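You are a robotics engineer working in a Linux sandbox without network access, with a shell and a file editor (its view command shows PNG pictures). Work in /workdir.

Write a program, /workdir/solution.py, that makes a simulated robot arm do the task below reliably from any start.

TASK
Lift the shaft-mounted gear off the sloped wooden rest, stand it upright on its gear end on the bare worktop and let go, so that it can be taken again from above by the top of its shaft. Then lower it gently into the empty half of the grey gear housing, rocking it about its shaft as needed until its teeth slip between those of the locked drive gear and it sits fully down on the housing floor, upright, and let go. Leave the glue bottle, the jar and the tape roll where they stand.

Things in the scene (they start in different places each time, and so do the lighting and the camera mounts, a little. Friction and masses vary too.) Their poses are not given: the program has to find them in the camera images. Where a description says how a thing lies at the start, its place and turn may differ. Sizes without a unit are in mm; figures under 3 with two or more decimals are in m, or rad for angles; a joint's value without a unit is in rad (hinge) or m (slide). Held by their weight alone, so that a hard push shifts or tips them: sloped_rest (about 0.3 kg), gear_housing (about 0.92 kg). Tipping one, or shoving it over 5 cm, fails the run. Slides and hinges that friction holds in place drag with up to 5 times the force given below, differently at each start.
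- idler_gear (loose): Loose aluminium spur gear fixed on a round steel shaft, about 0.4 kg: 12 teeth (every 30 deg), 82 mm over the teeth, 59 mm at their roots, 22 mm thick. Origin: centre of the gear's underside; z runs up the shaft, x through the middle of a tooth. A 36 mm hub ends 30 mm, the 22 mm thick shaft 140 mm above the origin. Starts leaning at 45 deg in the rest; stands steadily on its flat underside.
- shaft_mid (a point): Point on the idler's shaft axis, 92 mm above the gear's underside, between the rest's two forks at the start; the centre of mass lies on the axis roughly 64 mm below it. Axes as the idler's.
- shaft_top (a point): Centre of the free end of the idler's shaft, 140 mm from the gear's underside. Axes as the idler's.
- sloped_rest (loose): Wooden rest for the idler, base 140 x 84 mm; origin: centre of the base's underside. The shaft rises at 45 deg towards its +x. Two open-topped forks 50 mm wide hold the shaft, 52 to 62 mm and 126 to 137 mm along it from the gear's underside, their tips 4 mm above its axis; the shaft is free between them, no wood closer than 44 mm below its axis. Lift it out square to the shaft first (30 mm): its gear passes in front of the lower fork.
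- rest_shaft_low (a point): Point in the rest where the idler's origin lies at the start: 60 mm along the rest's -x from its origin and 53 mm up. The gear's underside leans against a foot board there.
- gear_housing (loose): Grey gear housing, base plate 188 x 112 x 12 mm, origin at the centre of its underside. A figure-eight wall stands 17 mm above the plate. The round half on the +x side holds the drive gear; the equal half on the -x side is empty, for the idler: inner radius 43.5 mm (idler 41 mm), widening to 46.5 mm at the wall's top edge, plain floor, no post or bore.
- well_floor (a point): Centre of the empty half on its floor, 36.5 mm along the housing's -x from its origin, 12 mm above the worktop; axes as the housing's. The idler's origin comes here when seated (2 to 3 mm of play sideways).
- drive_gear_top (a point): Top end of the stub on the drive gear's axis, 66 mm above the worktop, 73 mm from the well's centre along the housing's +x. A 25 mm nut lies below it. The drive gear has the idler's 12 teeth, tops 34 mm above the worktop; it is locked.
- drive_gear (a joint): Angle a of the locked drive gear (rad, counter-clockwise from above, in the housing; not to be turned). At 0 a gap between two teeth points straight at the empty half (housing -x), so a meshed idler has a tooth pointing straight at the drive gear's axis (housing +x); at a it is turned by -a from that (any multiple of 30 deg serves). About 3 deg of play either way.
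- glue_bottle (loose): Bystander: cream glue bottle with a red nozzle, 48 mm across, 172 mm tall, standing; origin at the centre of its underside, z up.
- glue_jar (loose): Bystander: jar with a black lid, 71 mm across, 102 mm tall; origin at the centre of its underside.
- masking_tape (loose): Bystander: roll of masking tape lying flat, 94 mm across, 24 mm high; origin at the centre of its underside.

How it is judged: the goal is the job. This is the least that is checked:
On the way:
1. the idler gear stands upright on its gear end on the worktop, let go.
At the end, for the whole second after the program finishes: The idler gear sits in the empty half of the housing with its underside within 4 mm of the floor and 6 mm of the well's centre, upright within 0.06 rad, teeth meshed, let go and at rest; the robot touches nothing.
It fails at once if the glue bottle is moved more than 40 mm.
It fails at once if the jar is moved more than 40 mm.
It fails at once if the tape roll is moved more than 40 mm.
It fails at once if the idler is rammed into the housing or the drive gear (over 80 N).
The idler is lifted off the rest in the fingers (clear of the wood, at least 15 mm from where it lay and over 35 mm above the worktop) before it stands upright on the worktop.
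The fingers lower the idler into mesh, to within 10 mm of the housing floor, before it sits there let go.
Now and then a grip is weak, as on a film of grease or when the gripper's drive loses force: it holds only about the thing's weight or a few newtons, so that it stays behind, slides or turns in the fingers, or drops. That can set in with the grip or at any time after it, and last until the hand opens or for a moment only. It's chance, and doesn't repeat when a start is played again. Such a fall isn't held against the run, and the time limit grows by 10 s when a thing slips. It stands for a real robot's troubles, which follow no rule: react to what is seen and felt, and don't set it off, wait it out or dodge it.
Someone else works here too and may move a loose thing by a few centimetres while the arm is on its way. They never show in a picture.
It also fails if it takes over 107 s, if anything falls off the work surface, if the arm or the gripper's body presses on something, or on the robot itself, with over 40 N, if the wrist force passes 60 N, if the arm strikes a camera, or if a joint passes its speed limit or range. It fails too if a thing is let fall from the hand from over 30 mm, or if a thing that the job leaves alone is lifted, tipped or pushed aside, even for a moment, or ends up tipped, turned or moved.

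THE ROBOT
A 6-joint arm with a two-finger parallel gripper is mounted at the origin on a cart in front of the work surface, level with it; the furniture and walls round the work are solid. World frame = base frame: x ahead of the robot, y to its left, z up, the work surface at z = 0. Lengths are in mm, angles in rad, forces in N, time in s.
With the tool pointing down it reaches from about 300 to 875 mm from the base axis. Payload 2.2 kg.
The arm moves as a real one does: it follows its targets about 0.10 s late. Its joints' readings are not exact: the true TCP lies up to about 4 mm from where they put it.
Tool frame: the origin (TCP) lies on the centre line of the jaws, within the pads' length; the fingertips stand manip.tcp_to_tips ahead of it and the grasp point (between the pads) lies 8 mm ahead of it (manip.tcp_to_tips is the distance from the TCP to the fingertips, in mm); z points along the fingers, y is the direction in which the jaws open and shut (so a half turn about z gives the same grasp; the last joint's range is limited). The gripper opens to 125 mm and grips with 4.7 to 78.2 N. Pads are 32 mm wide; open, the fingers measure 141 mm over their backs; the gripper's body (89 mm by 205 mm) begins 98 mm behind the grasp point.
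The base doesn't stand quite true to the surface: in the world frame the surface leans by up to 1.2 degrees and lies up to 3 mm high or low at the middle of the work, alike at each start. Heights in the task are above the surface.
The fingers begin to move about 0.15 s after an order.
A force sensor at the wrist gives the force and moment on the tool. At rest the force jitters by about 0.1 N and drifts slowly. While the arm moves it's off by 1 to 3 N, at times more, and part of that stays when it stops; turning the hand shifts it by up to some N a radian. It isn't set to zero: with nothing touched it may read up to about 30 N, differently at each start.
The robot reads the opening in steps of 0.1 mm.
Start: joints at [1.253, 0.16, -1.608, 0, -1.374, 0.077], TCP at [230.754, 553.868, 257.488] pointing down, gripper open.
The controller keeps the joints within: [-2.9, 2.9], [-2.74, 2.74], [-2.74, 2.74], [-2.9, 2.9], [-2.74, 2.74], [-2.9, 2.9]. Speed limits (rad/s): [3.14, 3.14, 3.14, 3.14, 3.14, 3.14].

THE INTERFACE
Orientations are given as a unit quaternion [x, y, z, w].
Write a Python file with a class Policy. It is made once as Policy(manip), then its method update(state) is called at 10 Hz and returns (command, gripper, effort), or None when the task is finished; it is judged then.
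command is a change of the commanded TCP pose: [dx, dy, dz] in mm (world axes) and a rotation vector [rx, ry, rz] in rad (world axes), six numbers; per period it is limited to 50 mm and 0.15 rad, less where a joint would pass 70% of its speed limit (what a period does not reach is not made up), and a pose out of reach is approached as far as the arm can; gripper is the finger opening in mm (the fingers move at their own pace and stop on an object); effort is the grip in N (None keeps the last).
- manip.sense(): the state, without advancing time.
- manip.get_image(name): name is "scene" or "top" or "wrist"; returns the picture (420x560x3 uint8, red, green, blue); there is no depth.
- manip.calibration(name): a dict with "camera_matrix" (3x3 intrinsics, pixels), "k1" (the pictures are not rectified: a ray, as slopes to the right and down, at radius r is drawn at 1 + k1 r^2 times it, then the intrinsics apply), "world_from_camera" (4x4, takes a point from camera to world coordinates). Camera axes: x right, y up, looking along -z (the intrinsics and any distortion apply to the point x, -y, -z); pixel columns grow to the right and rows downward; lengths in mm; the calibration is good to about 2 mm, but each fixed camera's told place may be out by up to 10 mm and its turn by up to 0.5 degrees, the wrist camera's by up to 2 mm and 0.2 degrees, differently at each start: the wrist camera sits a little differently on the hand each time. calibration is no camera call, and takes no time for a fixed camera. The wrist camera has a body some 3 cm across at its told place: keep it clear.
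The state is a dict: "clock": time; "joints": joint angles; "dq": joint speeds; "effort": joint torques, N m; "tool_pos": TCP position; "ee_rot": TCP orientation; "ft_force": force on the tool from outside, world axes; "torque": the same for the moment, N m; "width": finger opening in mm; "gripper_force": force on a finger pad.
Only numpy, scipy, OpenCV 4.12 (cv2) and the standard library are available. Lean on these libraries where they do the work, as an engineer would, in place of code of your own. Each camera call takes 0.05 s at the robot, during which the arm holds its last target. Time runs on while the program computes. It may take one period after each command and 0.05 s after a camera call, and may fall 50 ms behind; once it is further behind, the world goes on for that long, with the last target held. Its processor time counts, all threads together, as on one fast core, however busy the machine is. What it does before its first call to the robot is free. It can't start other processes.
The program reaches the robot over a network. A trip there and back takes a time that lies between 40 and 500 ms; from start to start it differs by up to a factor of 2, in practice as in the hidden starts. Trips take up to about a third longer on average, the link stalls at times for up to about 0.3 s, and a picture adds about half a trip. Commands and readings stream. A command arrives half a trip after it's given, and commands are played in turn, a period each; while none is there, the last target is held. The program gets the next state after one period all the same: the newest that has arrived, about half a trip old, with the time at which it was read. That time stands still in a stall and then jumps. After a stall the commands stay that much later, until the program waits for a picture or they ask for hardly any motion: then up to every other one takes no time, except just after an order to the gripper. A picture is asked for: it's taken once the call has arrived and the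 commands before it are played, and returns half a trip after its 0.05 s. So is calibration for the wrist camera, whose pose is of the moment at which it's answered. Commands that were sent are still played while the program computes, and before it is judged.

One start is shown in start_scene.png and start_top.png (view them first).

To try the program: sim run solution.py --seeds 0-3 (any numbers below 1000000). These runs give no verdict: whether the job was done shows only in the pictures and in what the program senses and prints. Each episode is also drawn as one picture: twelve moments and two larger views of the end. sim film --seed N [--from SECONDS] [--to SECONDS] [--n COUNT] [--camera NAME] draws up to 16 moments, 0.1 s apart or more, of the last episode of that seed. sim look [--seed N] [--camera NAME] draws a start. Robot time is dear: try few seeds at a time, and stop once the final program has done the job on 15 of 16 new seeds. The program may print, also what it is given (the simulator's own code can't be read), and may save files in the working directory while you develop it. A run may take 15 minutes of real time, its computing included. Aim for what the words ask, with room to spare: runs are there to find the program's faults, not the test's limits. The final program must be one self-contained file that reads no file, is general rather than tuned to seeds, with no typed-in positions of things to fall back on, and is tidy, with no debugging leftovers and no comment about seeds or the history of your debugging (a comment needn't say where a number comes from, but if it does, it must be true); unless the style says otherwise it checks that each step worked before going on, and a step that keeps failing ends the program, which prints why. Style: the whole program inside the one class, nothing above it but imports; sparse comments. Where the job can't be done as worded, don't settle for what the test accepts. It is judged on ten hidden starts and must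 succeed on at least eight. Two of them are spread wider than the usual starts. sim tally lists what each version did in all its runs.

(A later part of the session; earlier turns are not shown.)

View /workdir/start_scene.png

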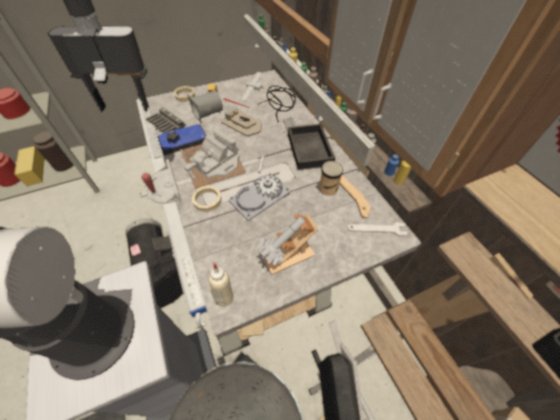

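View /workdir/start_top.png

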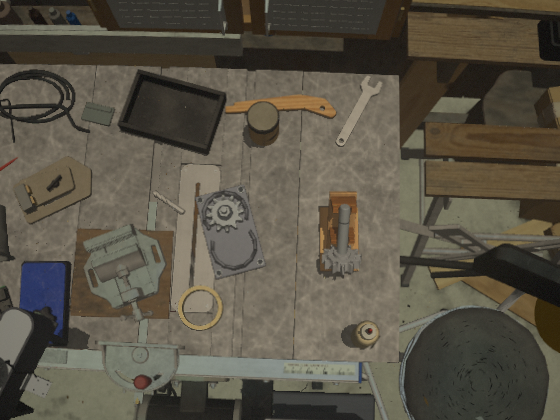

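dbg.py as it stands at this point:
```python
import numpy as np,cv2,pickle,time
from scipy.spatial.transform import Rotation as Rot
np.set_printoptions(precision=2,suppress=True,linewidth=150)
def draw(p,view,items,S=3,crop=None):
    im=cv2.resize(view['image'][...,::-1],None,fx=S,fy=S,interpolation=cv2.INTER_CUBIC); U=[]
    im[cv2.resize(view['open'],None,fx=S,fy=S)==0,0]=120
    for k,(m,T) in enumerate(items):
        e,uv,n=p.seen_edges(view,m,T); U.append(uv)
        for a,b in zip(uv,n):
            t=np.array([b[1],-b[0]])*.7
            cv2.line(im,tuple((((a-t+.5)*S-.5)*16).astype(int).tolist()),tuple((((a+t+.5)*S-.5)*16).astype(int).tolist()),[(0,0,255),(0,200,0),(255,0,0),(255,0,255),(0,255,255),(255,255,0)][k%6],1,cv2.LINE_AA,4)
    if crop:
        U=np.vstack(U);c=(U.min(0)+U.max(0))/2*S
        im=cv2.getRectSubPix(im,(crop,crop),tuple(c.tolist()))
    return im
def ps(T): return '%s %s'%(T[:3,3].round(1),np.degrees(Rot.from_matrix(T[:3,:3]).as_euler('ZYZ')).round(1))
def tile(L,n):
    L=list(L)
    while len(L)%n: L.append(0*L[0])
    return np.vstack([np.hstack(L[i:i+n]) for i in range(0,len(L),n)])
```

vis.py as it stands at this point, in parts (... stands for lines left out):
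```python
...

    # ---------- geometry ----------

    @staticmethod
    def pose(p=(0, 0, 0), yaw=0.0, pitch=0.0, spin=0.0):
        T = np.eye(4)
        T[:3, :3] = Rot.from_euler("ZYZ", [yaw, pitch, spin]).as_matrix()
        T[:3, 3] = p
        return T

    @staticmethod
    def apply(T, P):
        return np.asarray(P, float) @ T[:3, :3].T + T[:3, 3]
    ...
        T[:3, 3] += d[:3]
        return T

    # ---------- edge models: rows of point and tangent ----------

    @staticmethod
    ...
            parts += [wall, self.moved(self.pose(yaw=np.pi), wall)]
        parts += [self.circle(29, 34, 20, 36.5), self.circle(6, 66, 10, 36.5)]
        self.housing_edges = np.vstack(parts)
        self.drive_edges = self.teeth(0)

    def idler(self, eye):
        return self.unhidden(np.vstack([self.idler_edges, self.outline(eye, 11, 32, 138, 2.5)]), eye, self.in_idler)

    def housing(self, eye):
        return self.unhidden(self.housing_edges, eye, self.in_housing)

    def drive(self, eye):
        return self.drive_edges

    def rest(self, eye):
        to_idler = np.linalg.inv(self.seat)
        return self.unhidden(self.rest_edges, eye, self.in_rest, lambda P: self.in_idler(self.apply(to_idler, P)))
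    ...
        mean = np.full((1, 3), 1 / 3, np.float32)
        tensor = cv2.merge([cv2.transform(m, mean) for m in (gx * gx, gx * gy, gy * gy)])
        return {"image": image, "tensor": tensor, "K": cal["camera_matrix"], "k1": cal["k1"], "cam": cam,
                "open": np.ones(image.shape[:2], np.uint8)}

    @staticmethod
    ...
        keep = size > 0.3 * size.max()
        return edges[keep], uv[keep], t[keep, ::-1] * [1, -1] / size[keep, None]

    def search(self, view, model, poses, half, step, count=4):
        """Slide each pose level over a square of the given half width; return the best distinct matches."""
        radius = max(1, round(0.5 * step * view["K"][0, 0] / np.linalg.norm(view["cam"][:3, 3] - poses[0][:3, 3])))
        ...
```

```bash
cd /workdir; cat > solution.py <<'E'
import cv2
import numpy as np
from scipy.spatial.transform import Rotation as Rot


class Policy:
    """Stand the idler up, take it again by the top of its shaft and mesh it. Poses are 4x4, in mm."""

    PITCH = np.pi / 6
    TOOTH = np.array([[29.3, 4.6], [35, 3.7], [41, 1.5]])  # radius, half width
    AXES = np.array([[0, 0, 1], [0, 1, 0], [0, -1, 0], [0, 0, 1], [0, -1, 0], [0, 0, 1]], float)
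    LINKS = np.array([[0, 15.86, 339.56], [0, 0, 404.13], [0, 0, 544.37], [0, -61.81, 0], [0, 0, 0], [0, 0, 374.43]])
    JOINT_LOW = np.array([-0.8, -1.5, -2.6, -2.4, -2.1, -2.8])
    JOINT_HIGH = np.array([1.5, 1.5, -0.4, 2.4, -0.35, 2.8])  # joint 5 keeps off the wrist singularity
    DOWN = np.diag([1.0, -1, -1, 1])
    WORK_AREA = np.array([[280.0, -120], [830, 385]])  # the part of the bench that is free of fixed clutter
    BYSTANDERS = {"jar": (36, 102), "tape": (47, 24), "bottle": (24, 172)}  # radius, height
    SAFE_HEIGHT = 210.0
    OPEN = 125.0
    MATCH = 0.24

    class Setback(Exception):
        pass

    def __init__(self, manip):
        self.manip = manip
        self.opening, self.effort = self.OPEN, 40.0
        self.things = {}
        self.table = np.eye(4)
        self.held = None
        self.stood = self.lowered = False
        self.build_models()
        self.steps = self.run()

    def update(self, state):
        self.state = state
        return next(self.steps, None)

    def say(self, text):
        print(f"{self.state['clock']:5.1f} s  {text}")

    # ---------- the job ----------

    def run(self):
        self.survey()
        for _ in range(7):
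            try:
                if self.mesh_turn is None:
                    yield from self.inspect_housing()
                yield from self.work()
                return
            except self.Setback as why:
                self.say(f"setback: {why}")
                yield from self.withdraw()
        self.say("giving up: too many setbacks")

    def work(self):
        for _ in range(4):
            yield from self.locate_idler()
            if self.lowered and self.is_seated(2.5):
                self.say("done: the idler is seated, meshed and let go")
                return
            self.lowered = False
            if self.tilt(self.gear) < 0.08 and abs(self.height(self.gear[:3, 3])) < 7 and not self.stood:
                self.stood = True
                self.say("the idler stands on the worktop")
            by_top = self.tilt(self.gear) < 0.45
            yield from self.pick(by_top)
            yield from self.insert() if by_top and self.stood else self.stand()
            yield from self.withdraw()
        raise self.Setback("the idler does not stay as it is put down")

    def pick(self, by_top):
        grasp, opening = self.plan_grasp(by_top)
        yield from self.travel(self.raised(grasp, max(0, self.SAFE_HEIGHT - grasp[2, 3])), opening)
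        yield from self.move(grasp, speed=130)
        view = yield from self.look()
        score, seen = self.match_idler(view, self.spun(self.gear), 40)
        shift = self.apply(seen, (0, 0, 90)) - self.apply(self.gear, (0, 0, 90))
        if score < self.MATCH or np.linalg.norm(shift) > 8:
            raise self.Setback("the idler is no longer where it was seen")
        self.gear = seen
        if np.linalg.norm(shift) > 1:
            yield from self.move(self.nudge(self.target, np.r_[shift, 0, 0, 0]), speed=40)
        start = self.target
        self.opening, self.effort = 0.0, 50.0 if by_top else 70.0
        yield from self.await_fingers(lambda w: w < 24)
        yield from self.wait(2)
        if not 19 < self.state["width"] < 25:
            raise self.Setback("the fingers did not close on the shaft")
        self.held = expected = np.linalg.inv(self.target) @ seen
        axis = seen[:3, 2]
        square = np.array([0, 0, 1]) - axis[2] * axis
        lift = np.array([0, 0, 25]) if by_top else 31 * square / np.linalg.norm(square) + 5 * axis
        yield from self.move(self.nudge(start, np.r_[lift, 0, 0, 0]), speed=60)
        try:
            yield from self.check_hand()
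            gripped = self.apply(np.linalg.inv(expected), (0, 0, 8))
            slid = np.linalg.norm(self.apply(self.held, gripped) - (0, 0, 8))
            if slid > 7 or self.held[:3, 2] @ expected[:3, 2] < np.cos(0.12):
                raise self.Setback("the idler slips in the fingers")
        except self.Setback:
            if self.state["width"] > 19:
                self.effort = 12.0
                yield from self.press(start, 20, 6)
            raise
        self.say("holding the idler by the " + ("top" if by_top else "middle") + " of its shaft")

    def stand(self):
        yield from self.carry(self.standing_poses(), (30, 65, 110, 190))
        yield from self.check_hand()
        upright = self.align(self.gear, self.table[:3, 2])
        upright = self.raised(upright, -self.height(upright[:3, 3]))
        yield from self.move(self.hand_for(self.raised(upright, 6)), speed=70)
        self.effort = 16.0
        yield from self.wait(3)
        touched = yield from self.press(self.hand_for(self.raised(upright, -7)), 7, 3)
        yield from self.check_hand()
        if not touched and self.height(self.gear[:3, 3]) > 5:
            raise self.Setback("the worktop was not felt")

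    def insert(self):
        yield from self.carry([(0, self.seated_pose())], (68, 110, 180))
        for _ in range(3):
            for gap in (30, 27, 27):
                view = yield from self.check_hand()
                if not self.track(view, "housing"):
                    raise self.Setback("the housing is out of sight")
                seat = self.seated_pose(self.gear)
                off, above, tilt, twist = self.seat_error()
                if off < 1.2 and above < 33 and tilt < 0.02 and abs(twist) < 0.025:
                    break
                if off > 8:
                    yield from self.move(self.hand_for(self.raised(seat, above)), speed=80)
                yield from self.move(self.hand_for(self.raised(seat, gap)), speed=70)
            yield from self.rock_in(seat)
            view = yield from self.check_hand()
            self.track(view, "housing")
            if self.is_seated(3):
                self.lowered = True
                self.say("the idler is down in mesh")
                return
            self.effort = 50.0
            yield from self.move(self.raised(self.target, np.clip(32 - self.seat_error()[1], 5, 32)), speed=50)
        yield from self.stand()
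        raise self.Setback("the teeth do not go into mesh")

    def rock_in(self, seat):
        self.effort = 16.0
        for angle in np.radians([0, 4, -4, 8, -8, 13, -13]):
            turned = seat @ self.pose(yaw=angle)
            if angle:
                yield from self.move(self.hand_for(self.raised(turned, above + 1.5)), speed=30)
            yield from self.wait(3)
            touched = yield from self.press(self.hand_for(self.raised(turned, -4)), 9, 3.5)
            above = (self.target @ self.held)[2, 3] - seat[2, 3]
            if not touched or above < 18:
                return
            self.say("tooth on tooth: rocking")

    def withdraw(self):
        if self.held is not None:
            self.gear, self.held = self.tool() @ self.held, None
        if self.opening < 60:
            self.opening, self.effort = 60.0, 40.0
            yield from self.await_fingers(lambda w: w > 50)
        if self.target[2, 3] < self.SAFE_HEIGHT:
            yield from self.move(self.raised(self.target, self.SAFE_HEIGHT - self.target[2, 3]), speed=180, guard=np.inf)

    def seated_pose(self, like=None):
        """The meshed pose; of its twelve turns, the one nearest to `like`, or else with the camera over the drive gear."""
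        housing = self.things["housing"]
        seats = [housing @ self.pose((-36.5, 0, 12), self.mesh_turn + k * self.PITCH) for k in range(12)]
        if like is not None:
            return max(seats, key=lambda T: T[:3, 0] @ like[:3, 0])
        return max(seats, key=lambda T: self.hand_for(T)[:3, 0] @ self.pose(yaw=self.housing_heading())[:3, 0])

    def housing_heading(self):
        return np.clip(self.heading(self.things["housing"][:, 0]), -1.9, 1.9)

    def seat_error(self):
        E = np.linalg.inv(self.seated_pose(self.gear)) @ self.gear
        return np.hypot(E[0, 3], E[1, 3]), E[2, 3], np.arccos(min(E[2, 2], 1)), self.heading(E[:, 0])

    def is_seated(self, gap):
        off, above, tilt, twist = self.seat_error()
        self.say(f"idler to seat: {off:.1f} mm aside, {above:.1f} mm up, tilt {tilt:.3f}, twist {twist:.3f}")
        return off < 5 and above < gap + 1.5 and tilt < 0.06 and abs(twist) < 0.17

    # ---------- finding things ----------

    def survey(self):
        cal = self.manip.calibration("top")
        view = self.make_view(self.manip.get_image("top"), cal, cal["world_from_camera"])
        red, green, blue = cv2.split(view["image"].astype(np.float32) + 8)
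        nozzle = cv2.dilate(np.clip(red / green - 1.5, 0, 0.5), np.ones((5, 5)))
        wood = cv2.blur(np.clip(red / blue - 1.6, 0, 0.5), (31, 31))
        centre = np.r_[self.WORK_AREA.mean(0), 0]
        for name, model, turns, tint in (("housing", self.housing, 90, None), ("rest", self.loaded_rest, 72, (0.3 * wood, 60)),
                                         ("jar", self.jar, 1, None), ("tape", self.tape, 1, None),
                                         ("bottle", self.bottle, 1, (0.3 * nozzle, 163))):
            poses = [self.pose(centre, 2 * np.pi * k / turns) for k in range(turns)]
            taken = [(T[:2, 3], 60) for T in self.things.values()]
            self.things[name] = self.search(view, model, poses, 290, 3, taken, tint)[0][1]
        self.gear = self.things["rest"] @ self.seat
        self.mesh_turn = None
        self.lens = self.manip.calibration("wrist")
        self.state = self.manip.sense()
        self.target = self.tool()
        self.joints = np.array(self.state["joints"])
        self.hand_eye = np.linalg.inv(self.target) @ self.lens["world_from_camera"]

    def inspect_housing(self):
        housing = self.things["housing"]
        yield from self.travel(self.above(self.apply(housing, (-20, 0, 0)), self.housing_heading()))
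        view = yield from self.look()
        poses = [housing @ self.pose(yaw=a) for a in np.radians(np.r_[-20:21:2.5, 160:201:2.5])]
        fits = [self.fit(view, self.housing, T, [20, 20, 15, 0.02, 0.02, 0.2]) for _, T in self.search(view, self.housing, poses, 80, 2)[:2]]
        score, housing = max(fits, key=lambda f: f[0])
        if score < self.MATCH:
            raise self.Setback("the housing is not found")
        drives = [housing @ self.pose((36.5, 0, 34), k * self.PITCH / 4) for k in range(4)]
        _, drive = max((self.fit(view, lambda eye: self.drive_edges, T, [1, 1, 1, 0.002, 0.002, 0.5]) for T in drives), key=lambda f: f[0])
        tooth = self.heading(housing[:3, :3].T @ drive[:3, 0])
        self.mesh_turn = self.PITCH / 2 - tooth
        self.housing_edges = np.vstack([self.housing_edges, self.moved(self.pose((36.5, 0, 34), tooth), self.drive_edges)])
        self.things["housing"] = self.table = self.fit(view, self.housing, housing, [5, 5, 5, 0.01, 0.01, 0.1], (2, 1.5, 1, 1))[1]
        for name in ("rest", *self.BYSTANDERS):
            self.track(view, name)

    def track(self, view, name):
        """Update a thing's pose from a wrist picture, if it shows there."""
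        T = self.things[name]
        model = getattr(self, name)
        round_thing = name in self.BYSTANDERS
        uv = self.seen_edges(view, model, T)[1]
        if np.mean(self.sample(view["open"], uv[None], cv2.INTER_NEAREST)) < (0.7 if round_thing else 0.35):
            return False
        poses = [self.on_table(T[:2, 3], self.heading(T[:, 0]) + a) for a in np.radians([0] if round_thing else np.r_[-21:22:3])]
        start = self.search(view, model, poses, 60, 2)[0][1]
        score, T = self.fit(view, model, start, [20, 20, 3, 0.005, 0.005, 0.2])
        if score > self.MATCH:
            self.things[name] = T
        return score > self.MATCH

    def locate_idler(self):
        for search_round in range(5):
            lean = self.tilt(self.gear) > 0.45
            yaw = np.clip(self.heading(self.gear[:, 2]), -1.9, 1.9) if lean else self.housing_heading()
            yield from self.travel(self.above(self.apply(self.gear, (0, 0, 88)), yaw))
            view = yield from self.look()
            for name in self.things:
                self.track(view, name)
            guesses = self.spun(self.gear)
            in_rest = self.things["rest"] @ self.seat
            if np.linalg.norm(in_rest[:3, 3] - self.gear[:3, 3]) < 90 and lean:
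                guesses += self.spun(in_rest)
            score, gear = self.match_idler(view, guesses, 60)
            if score > self.MATCH + 0.04 and self.is_supported(gear):
                self.gear = gear
                return
            if search_round:
                spot = self.WORK_AREA.mean(0) + 110 * np.array([(-1, -1), (-1, 1), (1, 1), (1, -1)][search_round - 1])
                yield from self.travel(self.raised(self.above(spot, 0), 90))
                view = yield from self.look()
            else:
                spot = self.gear[:2, 3]
            self.gear = self.match_idler(view, self.fallen_poses(spot), 160, 10)[1]
        raise self.Setback("the idler is not found")

    def is_supported(self, gear):
        lowest = self.height(self.apply(gear, self.idler_hull)).min()
        return lowest > -8 and (lowest < 8 or self.clearance(self.apply(gear, self.idler_hull)).min() < 6)

    def fallen_poses(self, xy):
        base = self.on_table(xy, 0)
        poses = [T for z in (0, 12, 30) for T in self.spun(self.raised(base, z))]
        for tilt, turns, lifts in ((0.25, 12, (0, 15)), (0.52, 18, (0, 20)), (0.8, 24, (0, 25)), (1.08, 30, (0, 20)), (1.33, 36, (0,)), (1.6, 30, (0,))):
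            for k in range(turns):
                T = self.pose(yaw=2 * np.pi * k / turns, pitch=tilt, spin=self.PITCH / 2)
                T[:3, 3] = np.r_[-30 * T[:2, 2], 40 * np.sin(tilt)]
                poses += [self.raised(base @ T, z) for z in lifts]
        return poses

    def spun(self, T):
        return [T @ self.pose(yaw=k * self.PITCH / 4) for k in (0, 1, -1, 2)]

    def match_idler(self, view, poses, half, tries=3):
        drive = self.apply(self.things["housing"], (36.5, 0, 0))[:2]
        found = self.search(view, self.idler, poses, half, 2 if half < 100 else 3, [(drive, 20)] if self.held is None else [])
        slack = [10, 10, 10, 0.15, 0.15, 0.15]
        _, T = max((self.fit(view, self.idler, T, slack) for _, T in found[:tries]), key=lambda f: f[0])
        return max((self.fit(view, self.idler, S, slack, (3, 2, 1.5, 1)) for S in self.spun(T)), key=lambda f: f[0])

    def check_hand(self):
        """Measure how the idler lies in the fingers; return the picture with the idler masked out."""
        view = yield from self.look()
        tool, held = view["tool"], self.held
        score, gear = self.fit(view, self.idler, tool @ held, [5, 5, 5, 0.05, 0.05, 0.1])
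        if score < self.MATCH + 0.06:
            pivot = self.pose((0, 0, 8))
            swings = np.r_[-0.8:0.81:0.1]
            poses = [tool @ pivot @ self.pose(pitch=a) @ np.linalg.inv(pivot) @ held @ self.pose((0, 0, -d)) for a in swings for d in (-12, 0, 12, 24, 38)]
            score, gear = max((score, gear), self.match_idler(view, poses, 8, 5), key=lambda f: f[0])
        between = self.apply(np.linalg.inv(gear) @ tool, (0, 0, 0))
        if score < self.MATCH or np.hypot(*between[:2]) > 30:
            raise self.Setback("the idler is not seen in the fingers")
        self.gear, self.held = gear, np.linalg.inv(tool) @ gear
        for part in (self.idler_hull[:24], self.idler_hull[24:]):
            self.blank(view, self.apply(gear, part))
        return view

    # ---------- planning ----------

    def plan_grasp(self, by_top):
        axis = self.gear[:3, 2]
        options = []
        if by_top:
            housing = self.things["housing"]
            twist = self.heading(self.gear[:, 0]) - self.heading(housing[:, 0]) - self.mesh_turn
            yaw = self.housing_heading() + (twist + self.PITCH / 2) % self.PITCH - self.PITCH / 2
            for k in (0, 1, -1, 2, -2, 3, -3):
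                frame = self.align(self.pose(self.gear[:3, 3], yaw + k * self.PITCH), axis)
                options.append((15 * abs(k), frame @ self.pose((0, 0, 126)) @ self.DOWN))
        else:
            frame = self.pose(self.gear[:3, 3], self.heading(axis), np.arccos(axis[2]))
            for slant in np.radians([45, 60, 75]):
                for s in (88, 76, 100, 64):
                    for flip in (0, np.pi):
                        grasp = frame @ self.pose((0, 0, s), pitch=-slant) @ self.DOWN @ self.pose((0, 0, -8), flip)
                        if grasp[2, 2] < -0.8:
                            options.append((60 * slant + abs(s - 88) + 10 * flip, grasp))
        ranked = []
        for cost, grasp in options:
            for opening in (self.OPEN, 90.0, 60.0, 42.0):
                hull = self.apply(grasp, self.hand_hull(opening))
                sweep = np.vstack([hull + (0, 0, z) for z in (0, 25, 50, 90)] + [self.apply(grasp, self.hand_hull(24))])
                gaps = np.r_[self.clearance(sweep).min(0), self.height(sweep).min()]
                if gaps.min() > 0:
                    lack = np.maximum([25, 25, 25, 4, 4, 0, 3] - gaps, 0).sum()
                    ranked.append((cost + 0.1 * (self.OPEN - opening) + 8 * lack, grasp, opening))
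        for _, grasp, opening in sorted(ranked, key=lambda r: r[0]):
            over = self.raised(grasp, max(0, self.SAFE_HEIGHT - grasp[2, 3]))
            path = self.way_to(over)
            if path and self.trace(path + [grasp]) is not None:
                return grasp, opening
        raise self.Setback("no clear grasp on the idler")

    def standing_poses(self):
        low, high = self.WORK_AREA + [[70, 75], [-125, -150]]
        spots = np.mgrid[low[0]:high[0]:12, low[1]:high[1]:12].reshape(2, -1).T
        gaps = np.min([self.clearance(np.c_[spots, np.full(len(spots), z)]) for z in (5, 60, 110)], 0) - 41
        well = self.apply(self.things["housing"], (-36.5, 0, 0))[:2]
        costs = 0.3 * np.linalg.norm(spots - self.gear[:2, 3], axis=1) + 0.3 * np.linalg.norm(spots - well, axis=1)
        costs += 3 * np.maximum([70, 70, 55, 45, 55, 0] - gaps, 0).sum(1) + 30 * np.maximum(15 - gaps, 0).sum(1)
        costs += np.maximum(low[1] + 60 - spots[:, 1], 0)
        goals = []
        for _ in range(5):
            i = costs.argmin()
            goals += [(costs[i], self.on_table(spots[i], k * np.pi / 8)) for k in range(16)]
            costs[np.linalg.norm(spots - spots[i], axis=1) < 45] = np.inf
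        return goals

    def carry(self, goals, hovers):
        """Take the idler by the cheapest clear path to above one of the (cost, idler pose) goals."""
        hull = np.vstack([self.apply(self.held, self.idler_hull), self.hand_hull(45)])
        margin = np.array([35, 35, 30, 14, 20, 10])
        at_start = self.clearance(self.apply(self.target, hull)).min(0)
        options = []
        for cost, goal in goals:
            hand = self.hand_for(goal)
            cost += 40 * np.linalg.norm(self.difference(self.target, hand)[3:])
            options += [(cost + 0.7 * (rise + hover), rise, hover, hand) for rise in (0, 25, 60, 110, 160) for hover in hovers]
        best, best_cost, unreachable = None, np.inf, set()
        for cost, rise, hover, hand in sorted(options, key=lambda o: o[0]):
            if cost > best_cost:
                break
            if id(hand) in unreachable:
                continue
            path = [self.raised(self.target, rise), self.raised(hand, hover), self.raised(hand, hovers[0])]
            poses = np.vstack([self.between(a, b, np.linspace(0, 1, n + 1)[1:]) for a, b, n in zip([self.target] + path, path, (2, 14, 3))])
            points = hull @ poses[:, :3, :3].transpose(0, 2, 1) + poses[:, None, :3, 3]
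            gaps = self.clearance(points).min(1)
            gone = np.linalg.norm(poses[:, :2, 3] - self.target[:2, 3], axis=1)[:, None]
            lack = np.maximum(np.minimum(margin, at_start - 1 + 0.1 * gone) - gaps, 0).max(0).sum()
            cost += 15 * lack + 1000 * np.any(gaps < np.minimum(at_start - 1, 3))
            if cost < best_cost:
                joints = self.trace(path + [hand])
                if joints is None:
                    unreachable.add(id(hand))
                    continue
                cost += 150 * max(0, joints[:, 4].max() + 0.8)
                if cost < best_cost:
                    best, best_cost = path, cost
        if best is None:
            raise self.Setback("no way to carry the idler")
        for T in best:
            yield from self.move(T, speed=150, turn=0.8)

    def clearance(self, P):
        """Distances from points to the jar, tape, bottle, housing, rest and the clutter beside the work area."""
        def outside(q):
            return np.linalg.norm(np.maximum(q, 0), axis=-1) + np.minimum(q.max(-1), 0)

        def to_boxes(T, boxes):
            Q = self.apply(np.linalg.inv(T), P)
            return np.min([outside(np.maximum(np.subtract(lo, Q), Q - hi)) for lo, hi in boxes], 0)

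        z = self.height(P)
        gaps = [outside(np.stack([np.linalg.norm(P[..., :2] - self.things[name][:2, 3], axis=-1) - r, z - h], -1))
                for name, (r, h) in self.BYSTANDERS.items()]
        rest = self.things["rest"]
        gaps.append(to_boxes(self.things["housing"], [((-94, -56, 0), (94, 56, 32)), ((23, -14, 0), (50, 14, 66))]))
        gaps.append(np.minimum(to_boxes(rest, [((-70, -42, 0), (70, 42, 10)), ((0, -28, 0), (60, 28, 45))]),
                               to_boxes(rest @ self.seat, self.wood + [((5, -28, -10), (54, 28, 0))])))
        gaps.append(np.maximum(self.WORK_AREA[1, 1] - P[..., 1], z - 110))
        return np.stack(gaps, -1)

    @staticmethod
    def finger(width, side):
        return np.array([(x, side * (width / 2 + y), z) for z, back in ((19, 8), (-8, 12), (-35, 18), (-62, 24), (-90, 30))
                         for x in (-16, 16) for y in (0, back)])

    def hand_hull(self, width):
        body = [(x, y, z) for x in (-44, 44) for y in (-102, -50, 0, 50, 102) for z in (-90, -140, -190)]
        wrist = [(x, y, z) for x, y in ((-60, 0), (60, 0), (0, 60), (0, -60)) for z in (-250, -320, -390)]
        return np.vstack([self.finger(width, 1), self.finger(width, -1), body, wrist, [self.hand_eye[:3, 3] + (15, 0, 15)]])

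    def forward(self, q):
        R, p, axes, origins = np.eye(3), np.zeros(3), [], []
        for angle, axis, link in zip(q, self.AXES, self.LINKS):
            axes.append(R @ axis)
            origins.append(p)
            R = R @ cv2.Rodrigues(axis * angle)[0]
            p = p + R @ link
        T = np.eye(4)
        T[:3, :3], T[:3, 3] = R * [-1, -1, 1], p
        return T, np.vstack([np.cross(axes, p - np.array(origins)).T, np.transpose(axes)])

    def trace(self, path):
        """Joint angles along straight moves from the present target, or None if the arm cannot follow."""
        q, joints = self.joints, []
        for a, b in zip([self.target] + path, path):
            d = self.difference(a, b)
            for T in self.between(a, b, np.linspace(0, 1, 2 + int(np.linalg.norm(d[:3]) / 60 + np.linalg.norm(d[3:]) / 0.2))):
                for _ in range(2):
                    now, J = self.forward(q)
                    q = q + np.linalg.solve(J, self.difference(now, T))
                if np.any(q < self.JOINT_LOW) or np.any(q > self.JOINT_HIGH):
                    return None
                joints.append(q)
        return np.array(joints)

    def way_to(self, goal):
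        middle = (self.target[:3, 3] + goal[:3, 3]) / 2
        neutral = self.pose(middle, self.heading(middle)) @ self.DOWN
        level = self.align(self.target, np.array([0, 0, -1.0]))
        return next((path for path in ([goal], [level, goal], [level, neutral, goal]) if self.trace(path) is not None), None)

    # ---------- moving ----------

    def tool(self):
        T = np.eye(4)
        T[:3, :3], T[:3, 3] = Rot.from_quat(self.state["ee_rot"]).as_matrix(), self.state["tool_pos"]
        return T

    def hand_for(self, gear):
        return gear @ np.linalg.inv(self.held)

    def above(self, xy, yaw):
        return self.pose((xy[0], xy[1], self.SAFE_HEIGHT), yaw) @ self.DOWN

    def send(self, T):
        step, self.target = self.difference(self.target, T), T
        yield step, self.opening, self.effort
        self.joints = np.array(self.state["joints"])
        if self.held is not None and self.state["width"] < 15:
            raise self.Setback("the idler slipped out of the fingers")

    def wait(self, periods):
        for _ in range(periods):
            yield from self.send(self.target)

    def await_fingers(self, there):
        for _ in range(30):
            yield from self.wait(1)
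            if there(self.state["width"]):
                return

    def travel(self, goal, opening=OPEN):
        self.opening = opening
        path = self.way_to(goal)
        if path is None:
            raise self.Setback("the arm cannot get there")
        for T in path:
            yield from self.move(T, speed=260, turn=0.9)
        if abs(self.state["width"] - opening) > 25:
            yield from self.await_fingers(lambda w: abs(w - opening) < 15)

    def move(self, goal, speed, turn=0.6, guard=15.0):
        start, d = self.target, self.difference(self.target, goal)
        seconds = max(np.linalg.norm(d[:3]) / speed, np.linalg.norm(d[3:]) / turn)
        if seconds < 0.003:
            return
        joints = self.trace([goal])
        if joints is not None:
            seconds = max(seconds, np.abs(np.diff(joints, axis=0)).max() * (len(joints) - 1) / 1.3)
        u = np.linspace(0, 1, int(seconds * 10) + 5)[1:]
        zero = np.array(self.state["ft_force"])
        for T in self.between(start, goal, u * u * (3 - 2 * u)):
            before = self.tool()
            yield from self.send(T)
            if np.linalg.norm(self.state["ft_force"] - zero) > guard:
                yield from self.move(before, speed=400, guard=np.inf)
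                raise self.Setback("bumped into something")

    def press(self, goal, speed, force):
        """Creep towards the goal until something pushes back; return whether it did."""
        start = self.target
        d = goal[:3, 3] - start[:3, 3]
        length = max(np.linalg.norm(d), 1e-6)
        zero = np.array(self.state["ft_force"])
        u = np.r_[np.linspace(0, 1, int(length / speed * 10) + 2)[1:], 1, 1, 1]
        for T in self.between(start, goal, u):
            yield from self.send(T)
            if (zero - self.state["ft_force"]) @ d / length > force:
                done = np.clip((self.state["tool_pos"] - start[:3, 3]) @ d / length ** 2, 0, 1)
                yield from self.send(self.between(start, goal, [done])[0])
                return True
        return False

    def look(self):
        for pause in (4, 2, 2):
            yield from self.wait(pause)
            image = self.manip.get_image("wrist")
            self.state = self.manip.sense()
            if np.abs(self.state["dq"]).max() < 0.012:
                break
        tool = self.tool()
        view = self.make_view(image, self.lens, tool @ self.hand_eye)
        view["tool"] = tool
        view["open"][380:] = 0
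        for side in (1, -1):
            self.blank(view, self.apply(tool, self.finger(self.state["width"], side)))
        return view

    # ---------- geometry ----------

    @staticmethod
    def pose(p=(0, 0, 0), yaw=0.0, pitch=0.0, spin=0.0):
        T = np.eye(4)
        T[:3, :3] = Rot.from_euler("ZYZ", [yaw, pitch, spin]).as_matrix()
        T[:3, 3] = p
        return T

    @staticmethod
    def apply(T, P):
        return np.asarray(P, float) @ T[:3, :3].T + T[:3, 3]

    @staticmethod
    def nudge(T, d):
        T = T.copy()
        T[:3, :3] = cv2.Rodrigues(np.asarray(d[3:], float))[0] @ T[:3, :3]
        T[:3, 3] += d[:3]
        return T

    @staticmethod
    def difference(A, B):
        return np.r_[B[:3, 3] - A[:3, 3], Rot.from_matrix(B[:3, :3] @ A[:3, :3].T).as_rotvec()]

    @staticmethod
    def heading(v):
        return np.arctan2(v[1], v[0])

    def between(self, A, B, fractions):
        d = self.difference(A, B)
        return np.array([self.nudge(A, u * d) for u in fractions])

    def raised(self, T, dz):
        return self.nudge(T, [0, 0, dz, 0, 0, 0])

    def align(self, T, z):
        return self.nudge(T, np.r_[0, 0, 0, Rot.align_vectors(z, T[:3, 2])[0].as_rotvec()])

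    def height(self, P):
        return (P - self.table[:3, 3]) @ self.table[:3, 2]

    def tilt(self, T):
        return np.arccos(min(T[:3, 2] @ self.table[:3, 2], 1))

    def on_table(self, xy, yaw):
        T = self.align(self.pose((xy[0], xy[1], 0), yaw), self.table[:3, 2])
        return self.raised(T, -self.height(T[:3, 3]))

E
python3 - <<'E'
v=open('vis.py').read()
v=v[v.index('    # ---------- edge models'):]
v=v.replace('''    def drive(self, eye):
        return self.drive_edges

''','')
v=v.replace('''        self.drive_edges = self.teeth(0)
''','''        self.drive_edges = self.teeth(0)
        self.idler_hull = np.vstack([self.circle(42, z, 12) for z in (0, 22)] + [self.circle(12, z, 6) for z in range(40, 141, 20)])[:, :3]
''')
v=v.replace('''    @staticmethod
    def sample''','''    def blank(self, view, P):
        outline = cv2.convexHull(self.project(view, P).round().astype(np.int32))
        cv2.fillConvexPoly(view["open"], outline, 0)
        cv2.polylines(view["open"], [outline], True, 0, 7)
        view["maps"] = {}

    @staticmethod
    def sample''')
v=v.replace('"open": np.ones(image.shape[:2], np.uint8)}','"open": np.pad(np.ones(np.subtract(image.shape[:2], 6), np.uint8), 3), "maps": {}}')
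v=v[:v.index('    def search')]+'''    def search(self, view, model, poses, half, step, taken=(), tint=None):
        """Slide each pose level over a square of the given half width; return (score, pose) pairs, best first."""
        radius = max(1, round(0.5 * step * view["K"][0, 0] / np.linalg.norm(view["cam"][:3, 3] - poses[0][:3, 3])))
        if radius not in view["maps"]:
            disc = cv2.getStructuringElement(cv2.MORPH_ELLIPSE, (2 * radius + 1,) * 2)
            maps = [cv2.dilate(self.strength(view["tensor"], float(np.cos(a)), float(np.sin(a)))[0], disc) for a in np.arange(8) * np.pi / 8]
            view["maps"][radius] = [(m - 0.6 * cv2.blur(m, (15, 15))) * view["open"] for m in maps]
        centre = poses[0][:2, 3]
        templates = []
        for T in poses:
            edges, _, normal = self.seen_edges(view, model, T)
            thin = np.linspace(0, len(edges) - 1, min(len(edges), 160)).astype(int)
            P = self.apply(T, edges[thin, :3])
            bins = np.round(self.heading(normal[thin].T) / (np.pi / 8)) % 8
            templates.append(np.c_[(P[:, :2] - centre) / step, P[:, 2] / 5, bins].round().astype(int))
        n, pad = int(half / step), max(np.abs(t[:, :2]).max() for t in templates)
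        size, axis = 2 * n + 1, np.arange(-n - pad, n + pad + 1) * step
        X, Y = np.meshgrid(centre[0] + axis, centre[1] + axis, indexing="ij")
        bonus = self.sample(tint[0], self.project(view, np.dstack([X, Y, 0 * X + tint[1]]))) if tint else np.zeros(X.shape, np.float32)
        for xy, r in taken:
            bonus[np.hypot(X - xy[0], Y - xy[1]) < r] = -1
        grids, layers, found = {}, {}, []
        for T, template in zip(poses, templates):
            i, j = np.clip((T[:2, 3] - centre) / step, -pad, pad).astype(int) + pad
            total = bonus[i:i + size, j:j + size] * len(template)
            for i, j, z, b in (template + [pad, pad, 0, 0]).tolist():
                if z not in grids:
                    grids[z] = self.project(view, np.dstack([X, Y, 0 * X + 5 * z])).astype(np.float32)
                if (z, b) not in layers:
                    layers[z, b] = self.sample(view["maps"][radius][b], grids[z])
                total += layers[z, b][i:i + size, j:j + size]
            _, best, _, (j, i) = cv2.minMaxLoc(total)
            found.append((best / len(template), self.nudge(T, [(i - n) * step, (j - n) * step, 0, 0, 0, 0])))
        return sorted(found, key=lambda f: -f[0])

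    def fit(self, view, model, T, slack, reaches=(4, 3, 2, 1.5, 1, 1)):
        """Refine a pose on the picture's edges; slack is how far it may plausibly change. Returns (score, pose)."""
        prior, pull = T, 4 / np.square(slack)
        steps = np.diag([0.1] * 3 + [0.001] * 3)
        for k, reach in enumerate(reaches):
            if k % 2 == 0:
                visible = model(self.apply(np.linalg.inv(T), view["cam"][:3, 3]))
            edges, uv, normal = self.seen_edges(view, lambda eye: visible, T)
            keep = self.sample(view["open"], uv[None], cv2.INTER_NEAREST)[0] > 0
            if keep.sum() < 20:
                return 0.0, T
            P, uv, normal = edges[keep, :3], uv[keep], normal[keep]
            offsets = np.arange(-2 * reach - 1, 2 * reach + 1.1, 0.5)
            tensor = self.sample(view["tensor"], uv[:, None] + normal[:, None] * offsets[:, None])
            s, g = self.strength(tensor, normal[:, :1], normal[:, 1:])
            peak = (g[:, 1:-1] >= g[:, :-2]) & (g[:, 1:-1] > g[:, 2:])
            merit = s[:, 1:-1] * peak * np.exp(-0.5 * (offsets[1:-1] / reach) ** 2)
            i, j = np.arange(len(P)), merit.argmax(1)
            a, b, c, weight = g[i, j], g[i, j + 1], g[i, j + 2], merit[i, j]
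            error = offsets[j + 1] + np.clip(0.25 * (c - a) / np.maximum(2 * b - a - c, 1e-9), -0.25, 0.25)
            shifted = self.project(view, np.array([self.apply(self.nudge(T, d), P) for d in steps]))
            J = ((shifted - uv) * normal).sum(-1).T / np.diag(steps)
            off, d = self.difference(prior, T), np.zeros(6)
            for _ in range(4):
                Jw = J.T * (weight / (1 + ((error - J @ d) / (0.6 * reach)) ** 2))
                d = np.linalg.solve(Jw @ J + np.diag(pull), Jw @ error - pull * off)
            T = self.nudge(T, d)
        return weight.sum() / max(len(weight), 0.4 * len(visible)), T
'''
open('solution.py','a').write(v)
E
cat > devtail.py <<'E'

import pickle, os, time
_P=Policy
class Policy(_P):
    def __init__(s,m):
        s.rec=[];s.log=[];s.fn='d/r_%d.pk'%time.time_ns();s.depth=0
        _P.__init__(s,m); print('FILE',s.fn)
    def update(s,st):
        s.log.append((st,getattr(s,'target',None),s.opening,s.effort))
        try: r=_P.update(s,st)
        except Exception:
            s.dump(); raise
        if r is None or len(s.log)%50==0: s.dump()
        return r
    def dump(s):
        pickle.dump((s.rec,s.log,s.things,s.table,s.mesh_turn,s.hand_eye),open(s.fn,'wb'))
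    def make_view(s,im,cal,cam):
        v=_P.make_view(s,im,cal,cam); v['fits']=[]
        s.rec.append(dict(image=im,cal=cal,cam=cam,state=s.state,open=v['open'],fits=v['fits'],held=s.held,gear=getattr(s,'gear',None),things=dict(s.things),table=s.table)); return v
    def fit(s,view,model,T,*a):
        r=_P.fit(s,view,model,T,*a); view['fits'].append((model.__name__,)+r); return r
E
cat > dev.sh <<'E'
cat solution.py devtail.py $2 > dev.py; sim run dev.py --seeds $1
E
cat > show.py <<'E'
import warnings;warnings.simplefilter('ignore')
from dbg import *
import sys,glob
from solution import Policy
def load(k):
    return pickle.load(open(sorted(glob.glob('d/r_*'))[int(k)] if len(k)<5 else k,'rb'))
if __name__=='__main__':
    p=Policy(None);rec,log,things,table,mt,he=load(sys.argv[1]);L=[]
    sel=eval(sys.argv[2]) if len(sys.argv)>2 else range(len(rec))
    print('table',table[:3,3],table[:3,2],mt)
    for i in sel:
        r=rec[i];v=p.make_view(r['image'],r['cal'],r['cam']);v['open']=r['open'] if len(sys.argv)>3 else v['open'];b={}
        for n,s,T in r['fits']:
            if n[0]!='<' and s>=b.get(n,(0,))[0]:b[n]=(s,T)
        if i==0:b={n:(0,T) for n,T in rec[1]['things'].items()}
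        print(i,'%.1f'%r['state']['clock'],' | '.join('%s %.2f %s'%(n,s,T[:3,3].round(1)) for n,(s,T) in b.items()),'ax',b['idler'][1][:3,2] if 'idler' in b else '')
        im=draw(p,v,[(getattr(p,n),T) for n,(s,T) in b.items()],2)
        cv2.putText(im,str(i),(10,40),0,1.3,(0,255,255),3)
        L.append(cv2.resize(im,None,fx=.44,fy=.44,interpolation=cv2.INTER_AREA) if len(sel)>4 else im)
    cv2.imwrite('m.png',tile(L,4 if len(sel)>4 else 2))
E
sh dev.sh 0; python3 show.py -1
```

View /workdir/m.png

```text
seed 0: stopped at 117.01 s: out of time (117.01 s, 13.6 s of it while the program computed)
  peaks (forces smoothed over 0.04 s; joint_speed as a share of its limit): {'wrist_N': 5.01, 'joint_speed': 0.45}
  printed:
    FILE d/r_1799222630039739493.pk
     14.1 s  setback: the idler is not seen in the fingers
     45.4 s  setback: the idler is not found
     75.2 s  setback: the idler is not found
    104.7 s  setback: the idler is not found
seed 0 drawn, picture: /workdir/pics/film_3_0.png
1 run
table [508.08 134.24  -5.66] [-0.    0.01  1.  ] 0.2745212210608905
0 0.0 housing 0.00 [513.  135.5   0. ] | rest 0.00 [495.   -2.5   0. ] | jar 0.00 [348.  -47.5   0. ] | tape 0.00 [747.  147.5   0. ] | bottle 0.00 [408.  306.5   0. ] ax 
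1 4.6 housing 0.50 [508.1 134.2  -5.7] | rest 0.38 [489.8  -6.9  -5.1] ax 
2 6.6 housing 0.52 [506.5 134.4  -5. ] | rest 0.35 [488.7  -6.   -4.3] | idler 0.44 [429.5 -14.5  50. ] ax [0.69 0.11 0.71]
3 9.2 idler 0.42 [429.7 -14.5  49.9] ax [0.69 0.12 0.71]
4 12.0 idler 0.16 [413.9 -18.4  77.3] ax [0.68 0.13 0.72]
5 17.1 housing 0.53 [507.  134.4  -4.8] | rest 0.37 [490.3  -5.9  -3.7] | idler 0.38 [578.2 -90.6  32.4] ax [ 0.01 -0.96  0.28]
6 21.1 idler 0.18 [ 581.7 -149.    27.7] ax [-0.   -0.96  0.27]
7 24.1 idler 0.31 [ 538.6 -126.5   30.9] ax [-1.   -0.   -0.03]
8 28.0 rest 0.36 [491.2  -2.4  -4.1] | idler 0.21 [ 488.7 -116.5   30. ] ax [-1.   -0.   -0.03]
9 31.6 idler 0.41 [551.  294.8  31.1] ax [-0.01  0.98  0.2 ]
10 35.0 idler 0.20 [535.1 352.6  28.3] ax [-0.01  1.    0.08]
11 38.0 idler 0.40 [700.5 312.   33.8] ax [-1.   -0.03  0.08]
12 41.9 tape 0.59 [744.3 149.2  -2.9] | idler 0.21 [743.4 368.8  37.6] ax [-0.99 -0.04  0.09]
13 45.4 idler 0.36 [ 693.  -130.4   47.1] ax [ 1.   -0.   -0.07]
14 48.0 idler 0.38 [ 780.  -105.8   39.9] ax [ 0.01 -1.   -0.06]
15 51.6 idler 0.21 [ 799.3 -121.6   40.1] ax [-0.   -0.99 -0.14]
16 54.7 idler 0.39 [548.1 -90.7  36. ] ax [ 0.02 -0.97  0.25]
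17 58.2 idler 0.16 [ 565.1 -148.2   35.6] ax [-0.01 -0.97  0.25]
18 61.3 idler 0.41 [550.7 294.9  28.7] ax [-0.01  0.98  0.2 ]
19 64.8 idler 0.20 [534.8 354.2  21.9] ax [-0.01  0.98  0.2 ]
20 67.9 idler 0.40 [700.4 312.8  31.5] ax [-1.   -0.03  0.07]
21 71.8 tape 0.58 [744.3 149.2  -2.8] | idler 0.21 [649.  265.1  33.2] ax [-0.99 -0.02  0.14]
22 75.2 idler 0.38 [ 693.1 -129.7   48.9] ax [ 1.   -0.01 -0.06]
23 77.7 idler 0.45 [ 722.  -127.5   38.5] ax [-0.02 -1.   -0.05]
24 81.2 idler 0.27 [ 660.4 -177.6   39.4] ax [-0.01 -0.99 -0.14]
25 84.3 idler 0.33 [526.5 -90.5  35.4] ax [ 0.01 -0.97  0.23]
26 87.8 rest 0.36 [490.5  -2.7  -4. ] | idler 0.16 [ 542.8 -151.3   34.8] ax [-0.02 -0.97  0.25]
27 90.9 idler 0.41 [550.8 295.   28.1] ax [-0.01  0.98  0.2 ]
28 94.3 idler 0.20 [534.5 351.3  26. ] ax [-0.02  1.    0.04]
29 97.4 idler 0.40 [700.5 311.8  33.9] ax [-1.   -0.03  0.08]
30 101.2 tape 0.58 [744.3 149.2  -2.9] | idler 0.21 [746.5 370.8  32.4] ax [-1.   -0.03  0.07]
31 104.7 idler 0.34 [568.6  53.3  36.1] ax [-0.15  0.97  0.21]
32 108.3 housing 0.52 [509.5 133.2  -5.4] | rest 0.35 [494.1  -7.9  -3.8] | tape 0.65 [743.8 147.8  -3.4] | idler 0.35 [572.2 230.3  25.2] ax [ 0.04 -1.   -0.03]
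```

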